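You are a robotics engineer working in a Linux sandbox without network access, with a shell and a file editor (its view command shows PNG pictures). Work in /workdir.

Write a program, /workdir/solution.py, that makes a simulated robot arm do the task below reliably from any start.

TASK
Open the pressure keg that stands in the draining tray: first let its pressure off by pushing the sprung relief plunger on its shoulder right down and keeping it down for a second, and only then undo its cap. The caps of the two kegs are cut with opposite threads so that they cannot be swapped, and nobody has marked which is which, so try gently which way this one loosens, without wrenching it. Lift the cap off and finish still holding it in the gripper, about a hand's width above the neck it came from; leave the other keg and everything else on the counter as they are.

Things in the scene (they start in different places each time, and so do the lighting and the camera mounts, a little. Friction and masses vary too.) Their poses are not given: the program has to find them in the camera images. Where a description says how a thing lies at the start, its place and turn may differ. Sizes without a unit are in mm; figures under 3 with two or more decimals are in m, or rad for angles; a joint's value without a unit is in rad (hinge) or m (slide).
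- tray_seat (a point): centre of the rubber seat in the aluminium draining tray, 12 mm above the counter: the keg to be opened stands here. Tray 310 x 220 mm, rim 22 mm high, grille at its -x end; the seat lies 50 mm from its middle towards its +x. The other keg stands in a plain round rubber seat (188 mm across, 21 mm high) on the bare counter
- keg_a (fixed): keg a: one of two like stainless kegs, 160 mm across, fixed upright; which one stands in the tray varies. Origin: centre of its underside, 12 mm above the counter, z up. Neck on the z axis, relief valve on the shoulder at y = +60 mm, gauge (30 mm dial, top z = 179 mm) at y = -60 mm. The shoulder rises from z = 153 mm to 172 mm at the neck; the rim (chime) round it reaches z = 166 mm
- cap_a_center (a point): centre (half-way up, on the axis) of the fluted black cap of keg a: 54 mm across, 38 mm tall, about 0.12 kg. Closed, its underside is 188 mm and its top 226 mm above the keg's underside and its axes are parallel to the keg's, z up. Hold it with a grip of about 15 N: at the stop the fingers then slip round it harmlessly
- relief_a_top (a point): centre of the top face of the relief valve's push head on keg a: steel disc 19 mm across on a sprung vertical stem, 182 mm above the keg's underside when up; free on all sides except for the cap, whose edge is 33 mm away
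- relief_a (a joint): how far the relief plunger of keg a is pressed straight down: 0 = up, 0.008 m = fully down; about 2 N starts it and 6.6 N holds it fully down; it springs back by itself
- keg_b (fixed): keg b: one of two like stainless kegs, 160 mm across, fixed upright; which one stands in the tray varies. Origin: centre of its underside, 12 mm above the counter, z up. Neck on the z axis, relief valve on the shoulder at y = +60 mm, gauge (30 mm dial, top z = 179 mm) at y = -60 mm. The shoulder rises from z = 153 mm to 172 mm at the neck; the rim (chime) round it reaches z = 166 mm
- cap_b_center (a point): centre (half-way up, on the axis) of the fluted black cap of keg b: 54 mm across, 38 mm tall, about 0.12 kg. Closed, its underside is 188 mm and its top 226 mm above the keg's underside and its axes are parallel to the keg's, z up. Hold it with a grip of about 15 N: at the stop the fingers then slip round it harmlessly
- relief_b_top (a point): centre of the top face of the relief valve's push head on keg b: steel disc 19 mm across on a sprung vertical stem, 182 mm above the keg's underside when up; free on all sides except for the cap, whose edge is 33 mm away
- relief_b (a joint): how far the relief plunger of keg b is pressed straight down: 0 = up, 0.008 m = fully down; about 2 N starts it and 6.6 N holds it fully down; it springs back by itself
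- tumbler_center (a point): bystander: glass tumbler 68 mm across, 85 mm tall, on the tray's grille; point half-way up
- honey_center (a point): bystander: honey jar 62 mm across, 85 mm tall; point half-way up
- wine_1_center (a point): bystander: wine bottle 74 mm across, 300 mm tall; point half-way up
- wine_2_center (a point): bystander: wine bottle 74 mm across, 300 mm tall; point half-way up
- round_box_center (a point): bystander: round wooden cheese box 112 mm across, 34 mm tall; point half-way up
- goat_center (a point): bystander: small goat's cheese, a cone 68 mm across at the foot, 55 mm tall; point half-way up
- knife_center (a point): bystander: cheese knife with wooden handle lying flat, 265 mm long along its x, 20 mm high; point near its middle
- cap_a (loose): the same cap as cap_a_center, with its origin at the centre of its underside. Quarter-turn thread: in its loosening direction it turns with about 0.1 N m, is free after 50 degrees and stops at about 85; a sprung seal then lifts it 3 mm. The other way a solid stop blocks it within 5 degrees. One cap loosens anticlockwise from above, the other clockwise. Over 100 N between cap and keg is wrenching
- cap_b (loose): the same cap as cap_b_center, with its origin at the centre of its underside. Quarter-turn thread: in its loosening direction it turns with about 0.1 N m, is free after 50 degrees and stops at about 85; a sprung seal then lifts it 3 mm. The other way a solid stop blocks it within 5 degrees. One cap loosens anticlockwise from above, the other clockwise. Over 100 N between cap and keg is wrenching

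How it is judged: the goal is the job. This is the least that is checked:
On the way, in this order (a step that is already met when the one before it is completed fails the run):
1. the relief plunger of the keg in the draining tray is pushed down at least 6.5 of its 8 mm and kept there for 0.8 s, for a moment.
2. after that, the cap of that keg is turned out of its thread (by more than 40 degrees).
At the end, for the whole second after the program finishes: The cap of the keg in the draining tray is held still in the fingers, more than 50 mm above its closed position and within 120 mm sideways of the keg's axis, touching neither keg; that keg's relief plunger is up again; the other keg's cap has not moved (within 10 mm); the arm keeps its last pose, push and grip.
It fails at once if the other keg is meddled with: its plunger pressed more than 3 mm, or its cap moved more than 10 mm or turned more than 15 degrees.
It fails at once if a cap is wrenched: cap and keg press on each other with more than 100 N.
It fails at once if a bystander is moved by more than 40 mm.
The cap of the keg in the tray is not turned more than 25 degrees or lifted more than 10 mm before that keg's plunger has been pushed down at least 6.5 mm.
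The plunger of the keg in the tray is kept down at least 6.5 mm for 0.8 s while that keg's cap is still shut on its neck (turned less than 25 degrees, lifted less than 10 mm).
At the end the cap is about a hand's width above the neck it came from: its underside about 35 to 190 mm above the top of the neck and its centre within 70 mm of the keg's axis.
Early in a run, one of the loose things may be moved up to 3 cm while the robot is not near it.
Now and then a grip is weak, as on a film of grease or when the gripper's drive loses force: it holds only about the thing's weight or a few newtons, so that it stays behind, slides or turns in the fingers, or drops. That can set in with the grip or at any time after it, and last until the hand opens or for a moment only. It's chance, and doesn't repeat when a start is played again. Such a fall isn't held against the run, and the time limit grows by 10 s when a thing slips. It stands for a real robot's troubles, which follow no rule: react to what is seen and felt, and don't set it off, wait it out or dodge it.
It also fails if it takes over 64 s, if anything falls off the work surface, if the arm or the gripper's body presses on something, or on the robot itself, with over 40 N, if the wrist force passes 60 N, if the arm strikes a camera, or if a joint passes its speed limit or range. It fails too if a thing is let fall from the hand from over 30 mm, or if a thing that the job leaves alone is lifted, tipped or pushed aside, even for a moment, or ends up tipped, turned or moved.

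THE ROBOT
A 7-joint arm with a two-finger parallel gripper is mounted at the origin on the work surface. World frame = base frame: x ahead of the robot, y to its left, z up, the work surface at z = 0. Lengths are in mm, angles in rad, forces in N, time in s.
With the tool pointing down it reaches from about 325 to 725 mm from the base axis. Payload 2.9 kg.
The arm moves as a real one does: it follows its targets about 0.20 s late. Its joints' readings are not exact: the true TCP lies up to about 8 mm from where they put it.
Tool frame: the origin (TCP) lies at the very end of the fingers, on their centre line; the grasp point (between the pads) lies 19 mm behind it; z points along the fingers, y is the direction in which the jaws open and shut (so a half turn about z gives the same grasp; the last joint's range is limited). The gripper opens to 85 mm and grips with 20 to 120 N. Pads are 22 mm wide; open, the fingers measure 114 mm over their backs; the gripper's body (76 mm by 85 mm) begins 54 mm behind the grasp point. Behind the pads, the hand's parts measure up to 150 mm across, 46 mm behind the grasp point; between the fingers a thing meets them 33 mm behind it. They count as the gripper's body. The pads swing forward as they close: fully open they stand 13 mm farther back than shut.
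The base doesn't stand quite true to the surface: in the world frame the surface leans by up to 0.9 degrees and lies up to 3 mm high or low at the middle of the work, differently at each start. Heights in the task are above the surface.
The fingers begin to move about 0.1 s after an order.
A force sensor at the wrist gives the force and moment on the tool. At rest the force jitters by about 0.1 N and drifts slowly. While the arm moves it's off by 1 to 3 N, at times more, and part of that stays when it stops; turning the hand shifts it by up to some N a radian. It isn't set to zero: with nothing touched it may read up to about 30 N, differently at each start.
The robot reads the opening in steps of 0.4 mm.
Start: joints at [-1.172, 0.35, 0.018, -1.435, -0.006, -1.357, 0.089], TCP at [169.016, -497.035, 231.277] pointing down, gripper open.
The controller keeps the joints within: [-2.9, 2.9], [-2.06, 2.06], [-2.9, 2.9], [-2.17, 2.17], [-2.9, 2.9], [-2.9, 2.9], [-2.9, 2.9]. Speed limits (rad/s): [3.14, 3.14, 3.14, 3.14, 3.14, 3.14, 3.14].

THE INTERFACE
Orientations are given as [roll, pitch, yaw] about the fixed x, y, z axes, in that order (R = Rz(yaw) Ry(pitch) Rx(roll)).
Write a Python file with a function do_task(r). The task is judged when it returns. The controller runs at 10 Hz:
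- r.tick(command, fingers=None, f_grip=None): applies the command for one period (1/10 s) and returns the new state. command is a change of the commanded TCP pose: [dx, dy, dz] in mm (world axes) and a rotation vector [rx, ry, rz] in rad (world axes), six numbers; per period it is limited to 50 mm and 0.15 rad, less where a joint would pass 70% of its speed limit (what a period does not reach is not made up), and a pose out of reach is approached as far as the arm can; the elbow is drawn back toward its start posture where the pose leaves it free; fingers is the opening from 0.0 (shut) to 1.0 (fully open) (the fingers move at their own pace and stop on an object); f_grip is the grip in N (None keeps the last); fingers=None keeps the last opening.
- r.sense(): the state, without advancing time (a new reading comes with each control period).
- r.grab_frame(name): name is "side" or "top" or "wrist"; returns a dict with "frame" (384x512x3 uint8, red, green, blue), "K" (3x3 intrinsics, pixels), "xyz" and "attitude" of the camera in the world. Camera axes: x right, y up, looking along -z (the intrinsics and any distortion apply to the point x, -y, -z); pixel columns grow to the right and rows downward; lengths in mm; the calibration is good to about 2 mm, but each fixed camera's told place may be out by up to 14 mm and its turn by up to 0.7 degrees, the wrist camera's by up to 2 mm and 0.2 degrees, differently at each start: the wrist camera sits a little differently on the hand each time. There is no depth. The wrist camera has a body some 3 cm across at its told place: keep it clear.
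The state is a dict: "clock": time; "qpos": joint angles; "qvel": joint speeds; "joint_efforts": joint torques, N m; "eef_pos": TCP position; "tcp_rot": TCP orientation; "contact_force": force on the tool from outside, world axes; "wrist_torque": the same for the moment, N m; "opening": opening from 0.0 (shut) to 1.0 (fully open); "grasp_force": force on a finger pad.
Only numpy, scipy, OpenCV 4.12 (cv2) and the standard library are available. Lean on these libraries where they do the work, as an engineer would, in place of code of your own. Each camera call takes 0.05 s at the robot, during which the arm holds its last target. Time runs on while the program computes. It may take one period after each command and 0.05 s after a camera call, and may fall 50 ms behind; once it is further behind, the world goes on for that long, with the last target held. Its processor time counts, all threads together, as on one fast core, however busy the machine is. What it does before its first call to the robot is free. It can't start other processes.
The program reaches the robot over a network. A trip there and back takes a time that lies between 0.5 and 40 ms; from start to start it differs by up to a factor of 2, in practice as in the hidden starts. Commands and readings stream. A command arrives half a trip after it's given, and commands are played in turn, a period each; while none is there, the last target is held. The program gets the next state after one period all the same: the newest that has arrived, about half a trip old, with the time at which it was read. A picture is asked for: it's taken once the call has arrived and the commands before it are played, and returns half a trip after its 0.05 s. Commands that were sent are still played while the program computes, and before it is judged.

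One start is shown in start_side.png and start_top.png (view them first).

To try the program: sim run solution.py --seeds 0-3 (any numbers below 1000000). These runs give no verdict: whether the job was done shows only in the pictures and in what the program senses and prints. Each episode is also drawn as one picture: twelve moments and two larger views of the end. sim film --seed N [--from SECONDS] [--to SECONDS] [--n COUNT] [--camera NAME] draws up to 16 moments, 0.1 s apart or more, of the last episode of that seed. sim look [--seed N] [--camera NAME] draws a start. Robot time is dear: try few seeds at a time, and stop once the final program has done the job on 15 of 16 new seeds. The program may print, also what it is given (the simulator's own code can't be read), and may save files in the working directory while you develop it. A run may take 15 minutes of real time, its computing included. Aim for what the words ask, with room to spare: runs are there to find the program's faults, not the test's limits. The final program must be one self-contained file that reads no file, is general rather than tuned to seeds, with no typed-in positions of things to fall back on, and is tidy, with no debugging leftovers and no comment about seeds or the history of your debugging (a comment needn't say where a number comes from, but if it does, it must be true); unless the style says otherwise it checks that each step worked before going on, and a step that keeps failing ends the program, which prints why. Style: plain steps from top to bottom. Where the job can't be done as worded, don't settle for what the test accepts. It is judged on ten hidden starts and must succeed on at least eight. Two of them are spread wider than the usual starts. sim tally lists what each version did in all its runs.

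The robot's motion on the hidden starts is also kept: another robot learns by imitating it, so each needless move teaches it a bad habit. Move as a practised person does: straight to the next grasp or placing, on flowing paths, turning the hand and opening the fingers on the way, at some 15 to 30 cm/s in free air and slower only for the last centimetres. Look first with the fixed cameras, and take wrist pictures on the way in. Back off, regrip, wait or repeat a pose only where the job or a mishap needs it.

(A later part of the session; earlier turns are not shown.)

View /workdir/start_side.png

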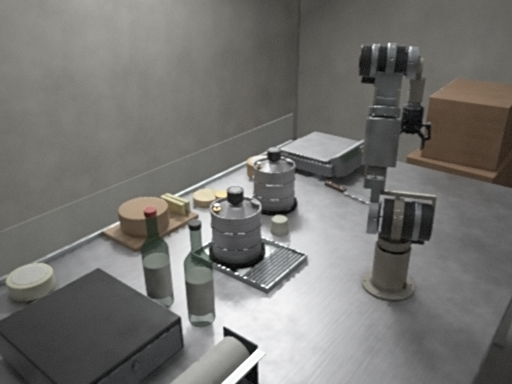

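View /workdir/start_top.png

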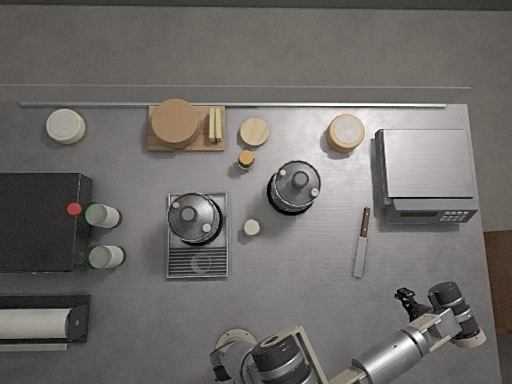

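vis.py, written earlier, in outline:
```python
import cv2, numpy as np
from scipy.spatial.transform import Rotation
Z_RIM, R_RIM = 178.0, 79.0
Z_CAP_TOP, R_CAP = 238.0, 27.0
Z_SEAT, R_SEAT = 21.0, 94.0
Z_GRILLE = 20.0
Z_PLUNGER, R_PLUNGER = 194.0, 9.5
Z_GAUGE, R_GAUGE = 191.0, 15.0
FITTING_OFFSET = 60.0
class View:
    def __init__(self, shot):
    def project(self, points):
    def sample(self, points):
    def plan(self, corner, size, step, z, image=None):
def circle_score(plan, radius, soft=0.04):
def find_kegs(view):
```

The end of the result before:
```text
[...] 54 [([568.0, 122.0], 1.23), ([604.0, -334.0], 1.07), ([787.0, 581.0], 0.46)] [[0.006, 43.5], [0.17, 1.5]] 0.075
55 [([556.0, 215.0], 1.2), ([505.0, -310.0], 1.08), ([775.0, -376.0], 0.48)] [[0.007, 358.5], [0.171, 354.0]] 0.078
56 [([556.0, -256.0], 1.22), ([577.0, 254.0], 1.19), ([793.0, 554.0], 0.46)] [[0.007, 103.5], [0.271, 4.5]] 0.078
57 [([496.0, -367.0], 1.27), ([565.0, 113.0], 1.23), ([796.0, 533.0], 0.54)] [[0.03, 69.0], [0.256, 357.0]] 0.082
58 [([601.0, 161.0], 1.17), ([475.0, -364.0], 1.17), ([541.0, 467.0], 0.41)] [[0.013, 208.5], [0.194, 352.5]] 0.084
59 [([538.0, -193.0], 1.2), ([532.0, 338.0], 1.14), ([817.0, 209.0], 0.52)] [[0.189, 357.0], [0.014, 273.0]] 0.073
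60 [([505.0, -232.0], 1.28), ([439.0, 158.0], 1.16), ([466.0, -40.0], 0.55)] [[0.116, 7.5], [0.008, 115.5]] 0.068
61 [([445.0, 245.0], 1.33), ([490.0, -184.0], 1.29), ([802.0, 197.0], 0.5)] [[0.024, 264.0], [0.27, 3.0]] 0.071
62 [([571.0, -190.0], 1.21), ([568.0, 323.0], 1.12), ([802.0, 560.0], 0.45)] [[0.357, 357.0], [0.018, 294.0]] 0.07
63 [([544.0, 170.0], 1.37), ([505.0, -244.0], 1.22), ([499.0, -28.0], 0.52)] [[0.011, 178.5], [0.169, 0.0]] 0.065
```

```bash
cd /workdir; cat >> vis.py <<'E'

def ring(centre, radius, z, count=24):
    a = np.linspace(0, 2*np.pi, count, endpoint=False)
    xy = np.asarray(centre)[..., None, :2] + radius*np.column_stack([np.cos(a), np.sin(a)])
    return np.concatenate([xy, np.full(xy.shape[:-1]+(1,), z)], -1)

def valve_bearing(view, keg):
    turns = np.radians(np.arange(0,360,2.0))
    arm = FITTING_OFFSET*np.column_stack([np.cos(turns),np.sin(turns)])
    def disc(c, rad, z):
        d = view.sample(ring(c, rad-4, z)) - view.sample(ring(c, rad+3, z))
        return np.tanh(d/0.1).mean(-1)
    best=[]
    shifts=np.array([(i,j) for i in (-2,0,2) for j in (-2,0,2)])[:,None]
    s=(disc(keg+shifts-arm,R_GAUGE,Z_GAUGE)+0.5*disc(keg+shifts+arm,R_PLUNGER,Z_PLUNGER)).max(0)
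    k=s.argmax()
    return turns[k], s[k], s[np.cos(turns-turns[k])<0.85].max()
E
cat > t_top.py <<'E'
import pickle,time,cv2,numpy as np
from vis import *
s,d=pickle.load(open('data/probe.pkl','rb'))
for i in range(64):
    f=dict(d['top']); f['frame']=cv2.imread(f'data/look_top_{i}.png')[...,::-1].copy()
    t=time.time(); v=View(f); ks=find_kegs(v); g=[valve_bearing(v,k) for k,_ in ks[:2]]
    print(i,[(round(np.degrees(a)),round(float(b),2),round(float(c),2)) for a,b,c in g])
E
python3 t_top.py
```

```text
0 [(294, 0.98, 0.87), (110, 1.14, 0.99)]
1 [(84, 1.5, 0.82), (60, 1.48, 0.77)]
2 [(120, 1.34, 0.88), (272, 0.89, 0.88)]
3 [(64, 1.42, 0.56), (86, 1.21, 0.92)]
4 [(74, 1.41, 0.96), (120, 1.5, 0.93)]
5 [(74, 1.49, 0.77), (80, 1.43, 1.14)]
6 [(48, 1.48, 0.9), (18, 0.83, 0.56)]
7 [(64, 1.13, 0.88), (132, 0.9, 0.82)]
8 [(68, 1.16, 0.96), (40, 0.76, 0.58)]
9 [(54, 1.5, 0.82), (84, 1.5, 0.92)]
10 [(88, 1.22, 0.75), (66, 1.32, 1.2)]
11 [(94, 1.5, 0.7), (98, 1.47, 0.91)]
12 [(54, 0.68, 0.65), (80, 0.99, 0.8)]
13 [(52, 1.48, 0.82), (82, 1.24, 0.8)]
14 [(106, 0.94, 0.73), (114, 0.91, 0.88)]
15 [(84, 1.1, 0.69), (76, 1.06, 0.8)]
16 [(216, 0.86, 0.77), (110, 1.47, 0.96)]
17 [(94, 1.15, 1.07), (52, 1.43, 1.2)]
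18 [(116, 1.48, 0.94), (108, 1.5, 0.92)]
19 [(86, 0.87, 0.74), (76, 0.85, 0.71)]
20 [(122, 1.2, 0.63), (74, 1.38, 0.71)]
21 [(62, 1.14, 0.74), (122, 0.96, 0.95)]
22 [(92, 1.49, 0.79), (90, 0.94, 0.91)]
23 [(44, 1.48, 0.66), (266, 1.12, 1.08)]
24 [(44, 1.48, 0.7), (276, 0.96, 0.91)]
25 [(102, 1.14, 0.66), (76, 1.49, 1.07)]
26 [(336, 0.91, 0.82), (86, 1.42, 0.67)]
27 [(104, 0.82, 0.8), (114, 1.48, 0.8)]
28 [(70, 1.37, 0.68), (104, 1.21, 0.59)]
29 [(116, 1.5, 0.69), (126, 1.46, 0.92)]
30 [(66, 0.99, 0.74), (124, 1.5, 0.94)]
31 [(104, 1.36, 0.98), (66, 1.34, 0.91)]
32 [(86, 1.49, 0.73), (92, 1.23, 1.11)]
33 [(114, 1.47, 0.77), (52, 1.47, 0.86)]
34 [(128, 0.83, 0.78), (112, 1.46, 0.62)]
35 [(136, 1.41, 0.94), (62, 1.32, 0.85)]
36 [(72, 1.48, 0.85), (98, 1.39, 0.91)]
37 [(68, 1.49, 0.77), (72, 1.49, 0.95)]
38 [(80, 1.17, 0.7), (110, 1.36, 0.68)]
39 [(64, 1.45, 0.96), (90, 1.05, 0.65)]
40 [(64, 1.5, 0.97), (94, 1.5, 0.71)]
41 [(82, 1.46, 0.76), (150, 0.86, 0.71)]
42 [(274, 0.81, 0.79), (124, 0.9, 0.76)]
43 [(76, 1.38, 1.04), (70, 1.46, 0.97)]
44 [(112, 1.49, 0.61), (134, 1.45, 0.83)]
45 [(116, 1.26, 0.88), (112, 1.49, 0.79)]
46 [(60, 1.49, 1.11), (114, 1.3, 1.02)]
47 [(88, 1.43, 1.01), (258, 0.97, 0.82)]
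48 [(88, 1.26, 0.93), (274, 1.01, 0.89)]
49 [(266, 1.07, 0.92), (82, 1.49, 0.66)]
50 [(96, 1.48, 0.99), (84, 0.95, 0.77)]
51 [(56, 1.49, 1.27), (70, 1.47, 0.92)]
52 [(50, 1.21, 0.78), (82, 0.87, 0.79)]
53 [(78, 1.06, 0.85), (124, 0.9, 0.84)]
54 [(62, 1.37, 0.8), (110, 1.45, 0.87)]
55 [(104, 1.5, 1.01), (46, 1.5, 0.91)]
56 [(76, 1.48, 0.78), (126, 1.5, 0.75)]
57 [(124, 1.29, 1.14), (58, 1.5, 0.98)]
58 [(116, 1.5, 0.87), (118, 1.39, 0.99)]
59 [(76, 0.94, 0.91), (56, 1.38, 0.84)]
60 [(98, 1.07, 0.76), (102, 1.23, 0.88)]
61 [(98, 1.49, 0.88), (62, 1.22, 0.71)]
62 [(64, 1.34, 0.74), (106, 1.31, 0.79)]
63 [(88, 1.33, 0.63), (270, 0.96, 0.94)]
```

```bash
cd /workdir; cat > t2.py <<'E'
import pickle,time,cv2,numpy as np
from vis import *
s,d=pickle.load(open('data/probe.pkl','rb'))
ims=[]
for i,j in [(0,0),(2,1),(6,1),(8,1),(12,0),(16,0),(23,1),(24,1),(26,0),(41,1),(42,0),(47,1),(48,1),(49,0),(63,1),(19,0),(19,1),(59,0),(52,1),(1,0)]:
    f=dict(d['top']); f['frame']=cv2.imread(f'data/look_top_{i}.png')[...,::-1].copy()
    v=View(f); k=find_kegs(v)[j][0]
    ims.append(v.plan(k-100,(300,300),2/3,192,v.rgb)[...,::-1])
cv2.imwrite('m.png',np.vstack([np.hstack(ims[i*5:i*5+5]) for i in range(4)]))
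E
python3 t2.py
```

View /workdir/m.png

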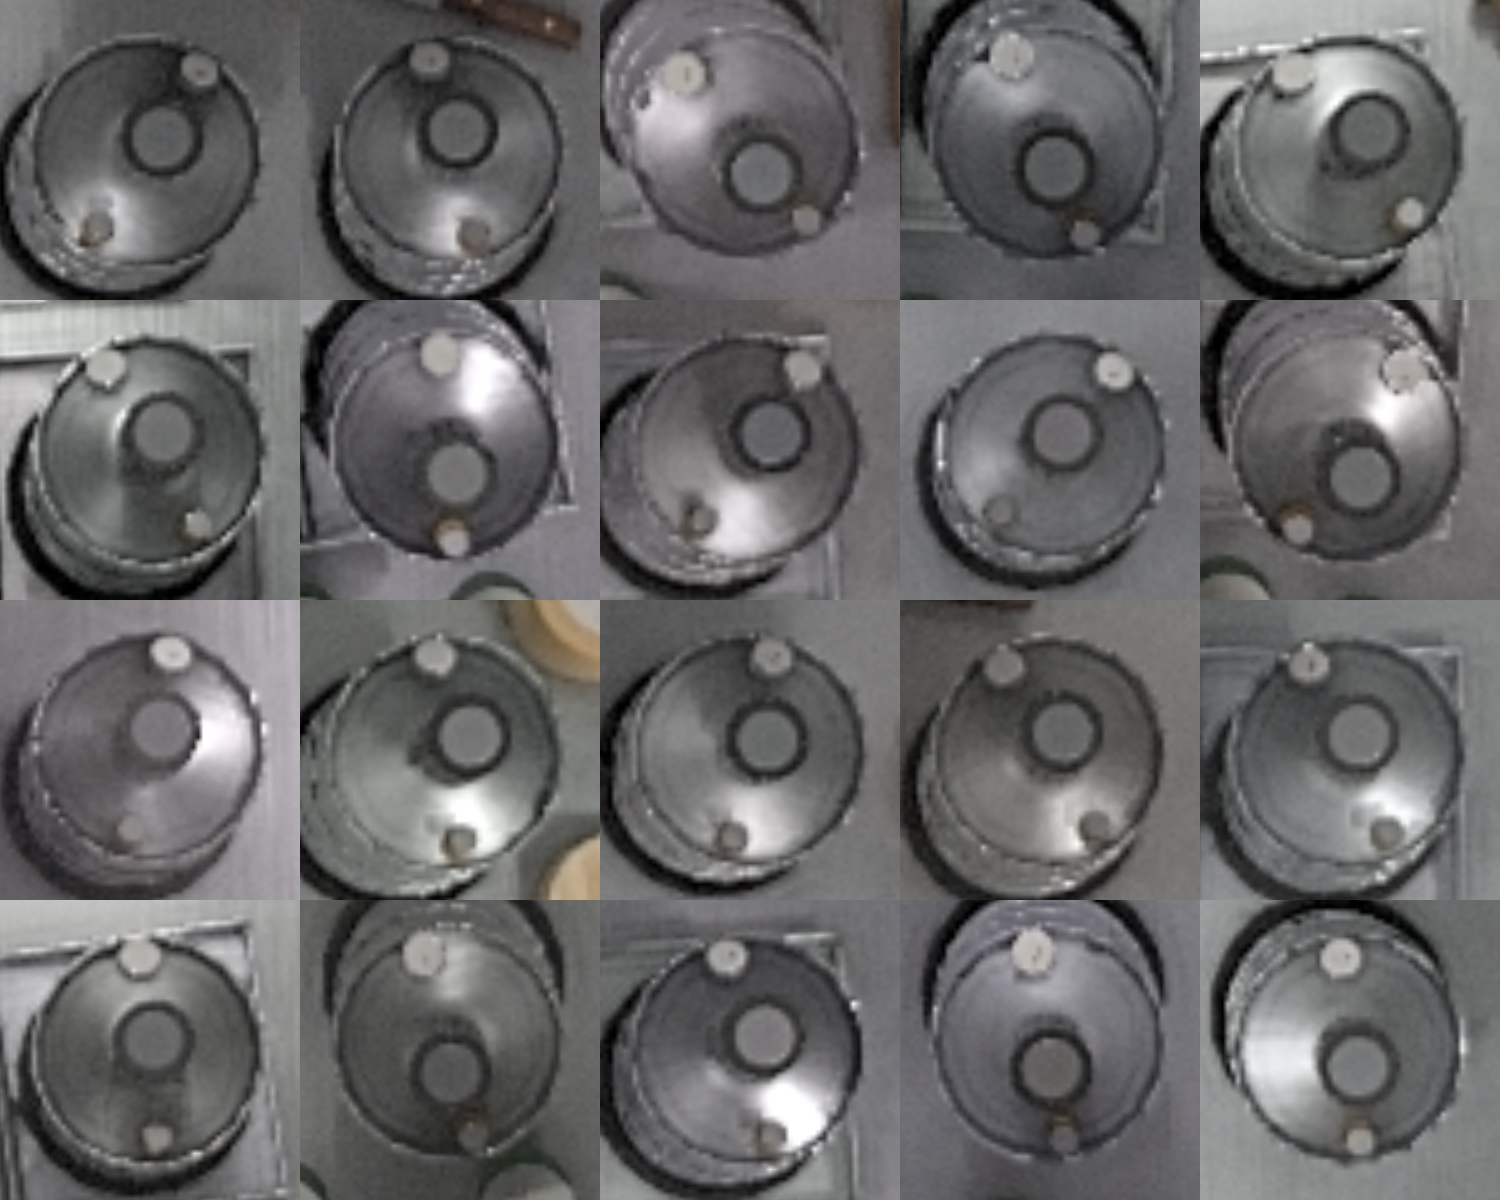

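```bash
cd /workdir; cat >> vis.py <<'E'

def valve_bearing(view, keg, parts=False):
    step, half = 2.0, 100
    corner, size = keg-half, (101,101)
    turns = np.radians(np.arange(0,360,2.0))
    arm = FITTING_OFFSET*np.column_stack([np.cos(turns),np.sin(turns)])
    def at(m, offs):
        m=cv2.dilate(m,np.ones((3,3)))
        return cv2.remap(m,((half+offs)/step).astype(np.float32)[None],None,cv2.INTER_LINEAR)[0]
    g=at(circle_score(view.plan(corner,size,step,Z_GAUGE),R_GAUGE/step,0.02),-arm)
    p=at(circle_score(view.plan(corner,size,step,Z_PLUNGER),R_PLUNGER/step,0.02),arm)
    rgb=cv2.GaussianBlur(view.plan(corner,size,step,Z_PLUNGER-10,view.rgb).astype(np.float32),(0,0),3)
    b=at(np.log((rgb[...,0]+10)/(rgb[...,2]+10)),arm); b-=np.median(b)
    s=g+p+3*np.clip(b,0,0.15)
    k=s.argmax()
    return turns[k], s[k], s[np.cos(turns-turns[k])<0.85].max()
E
python3 t_top.py
```

```text
0 [(122, 1.31, 1.06), (108, 1.33, 1.09)]
1 [(86, 1.68, 1.18), (60, 1.61, 1.22)]
2 [(118, 1.29, 1.04), (76, 1.3, 1.25)]
3 [(66, 1.35, 1.07), (84, 1.26, 1.07)]
4 [(76, 1.54, 1.13), (120, 1.86, 1.37)]
5 [(74, 1.6, 1.01), (82, 1.32, 1.23)]
6 [(48, 1.57, 1.09), (50, 1.32, 0.75)]
7 [(64, 1.27, 0.98), (132, 1.63, 0.89)]
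8 [(64, 1.46, 1.17), (68, 1.35, 0.66)]
9 [(54, 1.64, 1.16), (82, 1.53, 1.3)]
10 [(88, 1.31, 1.26), (64, 1.58, 1.22)]
11 [(94, 1.48, 1.26), (96, 1.51, 1.18)]
12 [(50, 1.43, 1.03), (80, 1.22, 0.66)]
13 [(50, 1.43, 1.07), (84, 1.31, 1.07)]
14 [(106, 1.46, 0.99), (70, 1.53, 0.93)]
15 [(86, 1.24, 1.01), (76, 1.44, 0.92)]
16 [(60, 1.47, 0.97), (110, 1.58, 1.21)]
17 [(96, 1.34, 1.01), (52, 1.71, 1.16)]
18 [(114, 1.6, 1.23), (110, 1.57, 1.28)]
19 [(86, 1.42, 0.98), (76, 1.2, 0.75)]
20 [(122, 1.5, 0.91), (72, 1.38, 1.14)]
21 [(60, 1.26, 1.02), (122, 1.58, 1.06)]
22 [(92, 1.67, 1.0), (88, 1.43, 1.04)]
23 [(46, 1.46, 1.32), (88, 1.65, 1.04)]
24 [(42, 1.47, 1.03), (124, 1.18, 1.1)]
25 [(280, 1.18, 1.13), (78, 1.71, 1.27)]
26 [(130, 0.97, 0.83), (86, 1.62, 0.98)]
27 [(104, 1.41, 0.67), (112, 1.34, 1.19)]
28 [(70, 1.5, 1.15), (104, 1.48, 0.84)]
29 [(116, 1.61, 1.23), (124, 1.53, 1.34)]
30 [(94, 1.45, 0.91), (126, 1.75, 1.03)]
31 [(104, 1.8, 1.0), (64, 1.6, 1.18)]
32 [(88, 1.41, 0.93), (96, 1.25, 1.15)]
33 [(114, 1.53, 1.0), (52, 1.83, 1.2)]
34 [(130, 1.03, 0.98), (112, 1.39, 0.78)]
35 [(318, 1.34, 1.29), (60, 1.64, 1.02)]
36 [(70, 1.6, 1.15), (98, 1.72, 1.16)]
37 [(66, 1.62, 0.93), (74, 1.73, 1.25)]
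38 [(78, 1.41, 1.12), (110, 1.44, 0.75)]
39 [(62, 1.55, 1.37), (92, 1.39, 1.23)]
40 [(64, 1.67, 1.27), (94, 1.63, 1.04)]
41 [(82, 1.63, 1.23), (126, 1.51, 0.88)]
42 [(104, 0.88, 0.8), (96, 1.29, 0.64)]
43 [(78, 1.68, 1.19), (70, 1.7, 1.13)]
44 [(112, 1.33, 1.07), (136, 1.35, 1.12)]
45 [(116, 1.29, 1.11), (114, 1.7, 1.16)]
46 [(60, 1.8, 1.3), (114, 1.32, 1.1)]
47 [(88, 1.57, 0.99), (82, 1.16, 1.02)]
48 [(90, 1.49, 0.88), (102, 1.26, 1.04)]
49 [(62, 1.17, 1.0), (84, 1.35, 0.91)]
50 [(96, 1.67, 1.11), (84, 1.46, 0.75)]
51 [(54, 1.77, 1.13), (68, 1.5, 1.11)]
52 [(50, 1.46, 1.07), (80, 1.19, 0.89)]
53 [(106, 1.49, 0.85), (128, 1.23, 1.04)]
54 [(62, 1.55, 1.0), (110, 1.55, 1.09)]
55 [(104, 1.72, 1.2), (48, 1.75, 1.14)]
56 [(76, 1.53, 1.16), (124, 1.71, 1.1)]
57 [(122, 1.28, 1.12), (60, 1.75, 1.23)]
58 [(118, 1.7, 1.23), (120, 1.26, 1.02)]
59 [(76, 1.35, 1.06), (56, 1.52, 0.86)]
60 [(98, 1.61, 1.25), (102, 1.48, 0.98)]
61 [(98, 1.49, 1.0), (62, 1.23, 1.16)]
62 [(64, 1.6, 1.23), (106, 1.6, 0.92)]
63 [(88, 1.57, 0.96), (68, 1.22, 1.1)]
```

```bash
cd /workdir; cat > t3.py <<'E'
import pickle,time,cv2,numpy as np,itertools
from vis import *
s,d=pickle.load(open('data/probe.pkl','rb'))
D=[]
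for i in range(64):
    f=dict(d['top']); f['frame']=cv2.imread(f'data/look_top_{i}.png')[...,::-1].copy()
    v=View(f)
    for k,_ in find_kegs(v)[:2]: D.append((v,k))
turns = np.radians(np.arange(0,360,2.0))
arm = FITTING_OFFSET*np.column_stack([np.cos(turns),np.sin(turns)])
for step,soft,rg in itertools.product((1.,1.5,2.),(0.01,0.02,0.04),(14,15)):
  P=[]
  for view,keg in D:
    half=90; n=int(180/step)+1; corner,size=keg-half,(n,n)
    def at(m, offs):
        m=cv2.dilate(m,np.ones((3,3)))
        return cv2.remap(m,((half+offs)/step).astype(np.float32)[None],None,cv2.INTER_LINEAR)[0]
    g=at(circle_score(view.plan(corner,size,step,Z_GAUGE),rg/step,soft*step),-arm)
    p=at(circle_score(view.plan(corner,size,step,Z_PLUNGER),R_PLUNGER/step,soft*step),arm)
    rgb=cv2.GaussianBlur(view.plan(corner,size,step,Z_PLUNGER-10,view.rgb).astype(np.float32),(0,0),6/step)
    b=at(np.log((rgb[...,0]+10)/(rgb[...,2]+10)),arm); b-=np.median(b)
    P.append((g,p,np.clip(b,0,0.2)))
  P=np.array(P); good=np.abs(turns-np.pi/2)<0.95
  for w in ((1,1,3),(1,0.5,3),(1,1,6),(1,.5,6)):
    S=np.einsum('nkt,k->nt',P,w); m=S[:,good].max(1)-S[:,~good&(np.abs(turns-np.pi/2)>1.2)].max(1)
    print(step,soft,rg,w,np.sort(m)[:5].round(2),np.median(m).round(2))
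E
python3 t3.py
```

```text
1.0 0.01 14 (1, 1, 3) [-0.02 -0.01  0.02  0.09  0.12] 0.49
1.0 0.01 14 (1, 0.5, 3) [0.06 0.07 0.09 0.11 0.11] 0.42
1.0 0.01 14 (1, 1, 6) [-0.01  0.06  0.08  0.09  0.16] 0.64
1.0 0.01 14 (1, 0.5, 6) [0.07 0.07 0.11 0.13 0.16] 0.57
1.0 0.01 15 (1, 1, 3) [-0.04 -0.03  0.03  0.05  0.05] 0.51
1.0 0.01 15 (1, 0.5, 3) [0.01 0.04 0.07 0.08 0.09] 0.41
1.0 0.01 15 (1, 1, 6) [0.   0.03 0.04 0.05 0.18] 0.64
1.0 0.01 15 (1, 0.5, 6) [-0.02  0.1   0.12  0.13  0.13] 0.57
1.0 0.02 14 (1, 1, 3) [0.   0.02 0.07 0.09 0.11] 0.51
1.0 0.02 14 (1, 0.5, 3) [0.07 0.09 0.1  0.11 0.11] 0.42
1.0 0.02 14 (1, 1, 6) [0.   0.09 0.1  0.13 0.15] 0.64
1.0 0.02 14 (1, 0.5, 6) [0.07 0.08 0.11 0.17 0.19] 0.57
1.0 0.02 15 (1, 1, 3) [0.01 0.02 0.03 0.05 0.06] 0.51
1.0 0.02 15 (1, 0.5, 3) [0.03 0.08 0.08 0.08 0.12] 0.42
1.0 0.02 15 (1, 1, 6) [0.01 0.05 0.08 0.09 0.18] 0.66
1.0 0.02 15 (1, 0.5, 6) [0.01 0.1  0.12 0.15 0.16] 0.56
1.0 0.04 14 (1, 1, 3) [-0.01  0.05  0.08  0.08  0.09] 0.49
1.0 0.04 14 (1, 0.5, 3) [0.06 0.08 0.08 0.11 0.12] 0.39
1.0 0.04 14 (1, 1, 6) [-0.    0.07  0.1   0.13  0.14] 0.61
1.0 0.04 14 (1, 0.5, 6) [0.07 0.09 0.1  0.17 0.2 ] 0.55
1.0 0.04 15 (1, 1, 3) [0.02 0.03 0.04 0.04 0.06] 0.47
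1.0 0.04 15 (1, 0.5, 3) [0.05 0.06 0.07 0.1  0.1 ] 0.38
1.0 0.04 15 (1, 1, 6) [-0.    0.03  0.11  0.11  0.12] 0.61
1.0 0.04 15 (1, 0.5, 6) [0.03 0.09 0.1  0.11 0.18] 0.52
1.5 0.01 14 (1, 1, 3) [0.01 0.04 0.06 0.07 0.14] 0.51
1.5 0.01 14 (1, 0.5, 3) [0.08 0.09 0.12 0.13 0.14] 0.42
1.5 0.01 14 (1, 1, 6) [0.04 0.04 0.07 0.15 0.16] 0.64
1.5 0.01 14 (1, 0.5, 6) [0.06 0.11 0.13 0.14 0.2 ] 0.56
1.5 0.01 15 (1, 1, 3) [-0.08 -0.    0.05  0.05  0.1 ] 0.49
1.5 0.01 15 (1, 0.5, 3) [0.02 0.05 0.09 0.09 0.09] 0.41
1.5 0.01 15 (1, 1, 6) [-0.02 -0.01  0.05  0.13  0.16] 0.63
1.5 0.01 15 (1, 0.5, 6) [-0.    0.11  0.11  0.12  0.13] 0.56
1.5 0.02 14 (1, 1, 3) [0.04 0.06 0.1  0.11 0.16] 0.51
1.5 0.02 14 (1, 0.5, 3) [0.11 0.12 0.12 0.13 0.15] 0.43
1.5 0.02 14 (1, 1, 6) [0.04 0.07 0.13 0.17 0.19] 0.63
1.5 0.02 14 (1, 0.5, 6) [0.1  0.12 0.13 0.15 0.23] 0.56
1.5 0.02 15 (1, 1, 3) [-0.01  0.03  0.03  0.1   0.12] 0.49
1.5 0.02 15 (1, 0.5, 3) [0.05 0.08 0.1  0.11 0.12] 0.4
1.5 0.02 15 (1, 1, 6) [0.   0.03 0.06 0.14 0.18] 0.63
1.5 0.02 15 (1, 0.5, 6) [0.03 0.1  0.11 0.14 0.15] 0.54
1.5 0.04 14 (1, 1, 3) [0.03 0.09 0.11 0.12 0.13] 0.48
1.5 0.04 14 (1, 0.5, 3) [0.1  0.11 0.13 0.15 0.16] 0.4
1.5 0.04 14 (1, 1, 6) [0.02 0.09 0.13 0.16 0.17] 0.61
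1.5 0.04 14 (1, 0.5, 6) [0.1  0.11 0.13 0.18 0.2 ] 0.54
1.5 0.04 15 (1, 1, 3) [0.   0.03 0.03 0.08 0.1 ] 0.46
1.5 0.04 15 (1, 0.5, 3) [0.06 0.07 0.08 0.09 0.09] 0.37
1.5 0.04 15 (1, 1, 6) [-0.    0.01  0.09  0.1   0.17] 0.59
1.5 0.04 15 (1, 0.5, 6) [0.05 0.07 0.07 0.1  0.14] 0.52
2.0 0.01 14 (1, 1, 3) [-0.    0.01  0.06  0.07  0.09] 0.43
2.0 0.01 14 (1, 0.5, 3) [0.05 0.09 0.13 0.13 0.14] 0.41
2.0 0.01 14 (1, 1, 6) [-0.02  0.07  0.08  0.09  0.14] 0.6
2.0 0.01 14 (1, 0.5, 6) [0.04 0.08 0.13 0.15 0.17] 0.56
2.0 0.01 15 (1, 1, 3) [-0.06 -0.05  0.04  0.05  0.05] 0.43
2.0 0.01 15 (1, 0.5, 3) [0.01 0.08 0.08 0.09 0.1 ] 0.4
2.0 0.01 15 (1, 1, 6) [-0.06  0.02  0.04  0.09  0.13] 0.59
2.0 0.01 15 (1, 0.5, 6) [-0.    0.08  0.1   0.12  0.15] 0.55
2.0 0.02 14 (1, 1, 3) [0.03 0.05 0.05 0.12 0.12] 0.45
2.0 0.02 14 (1, 0.5, 3) [0.09 0.12 0.13 0.14 0.15] 0.42
2.0 0.02 14 (1, 1, 6) [0.01 0.05 0.12 0.13 0.15] 0.61
2.0 0.02 14 (1, 0.5, 6) [0.07 0.12 0.12 0.13 0.2 ] 0.56
2.0 0.02 15 (1, 1, 3) [-0.04 -0.01  0.01  0.07  0.09] 0.44
2.0 0.02 15 (1, 0.5, 3) [0.02 0.09 0.09 0.11 0.11] 0.39
2.0 0.02 15 (1, 1, 6) [-0.05  0.01  0.06  0.12  0.15] 0.6
2.0 0.02 15 (1, 0.5, 6) [0.01 0.09 0.1  0.11 0.13] 0.53
2.0 0.04 14 (1, 1, 3) [0.03 0.05 0.08 0.1  0.1 ] 0.44
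2.0 0.04 14 (1, 0.5, 3) [0.1  0.11 0.12 0.15 0.16] 0.4
2.0 0.04 14 (1, 1, 6) [0.03 0.03 0.11 0.12 0.15] 0.57
2.0 0.04 14 (1, 0.5, 6) [0.1  0.1  0.11 0.15 0.16] 0.55
2.0 0.04 15 (1, 1, 3) [-0.02 -0.01  0.02  0.07  0.09] 0.41
2.0 0.04 15 (1, 0.5, 3) [0.04 0.06 0.07 0.07 0.12] 0.36
2.0 0.04 15 (1, 1, 6) [-0.04 -0.02  0.08  0.09  0.12] 0.55
2.0 0.04 15 (1, 0.5, 6) [0.03 0.05 0.08 0.09 0.1 ] 0.51
```

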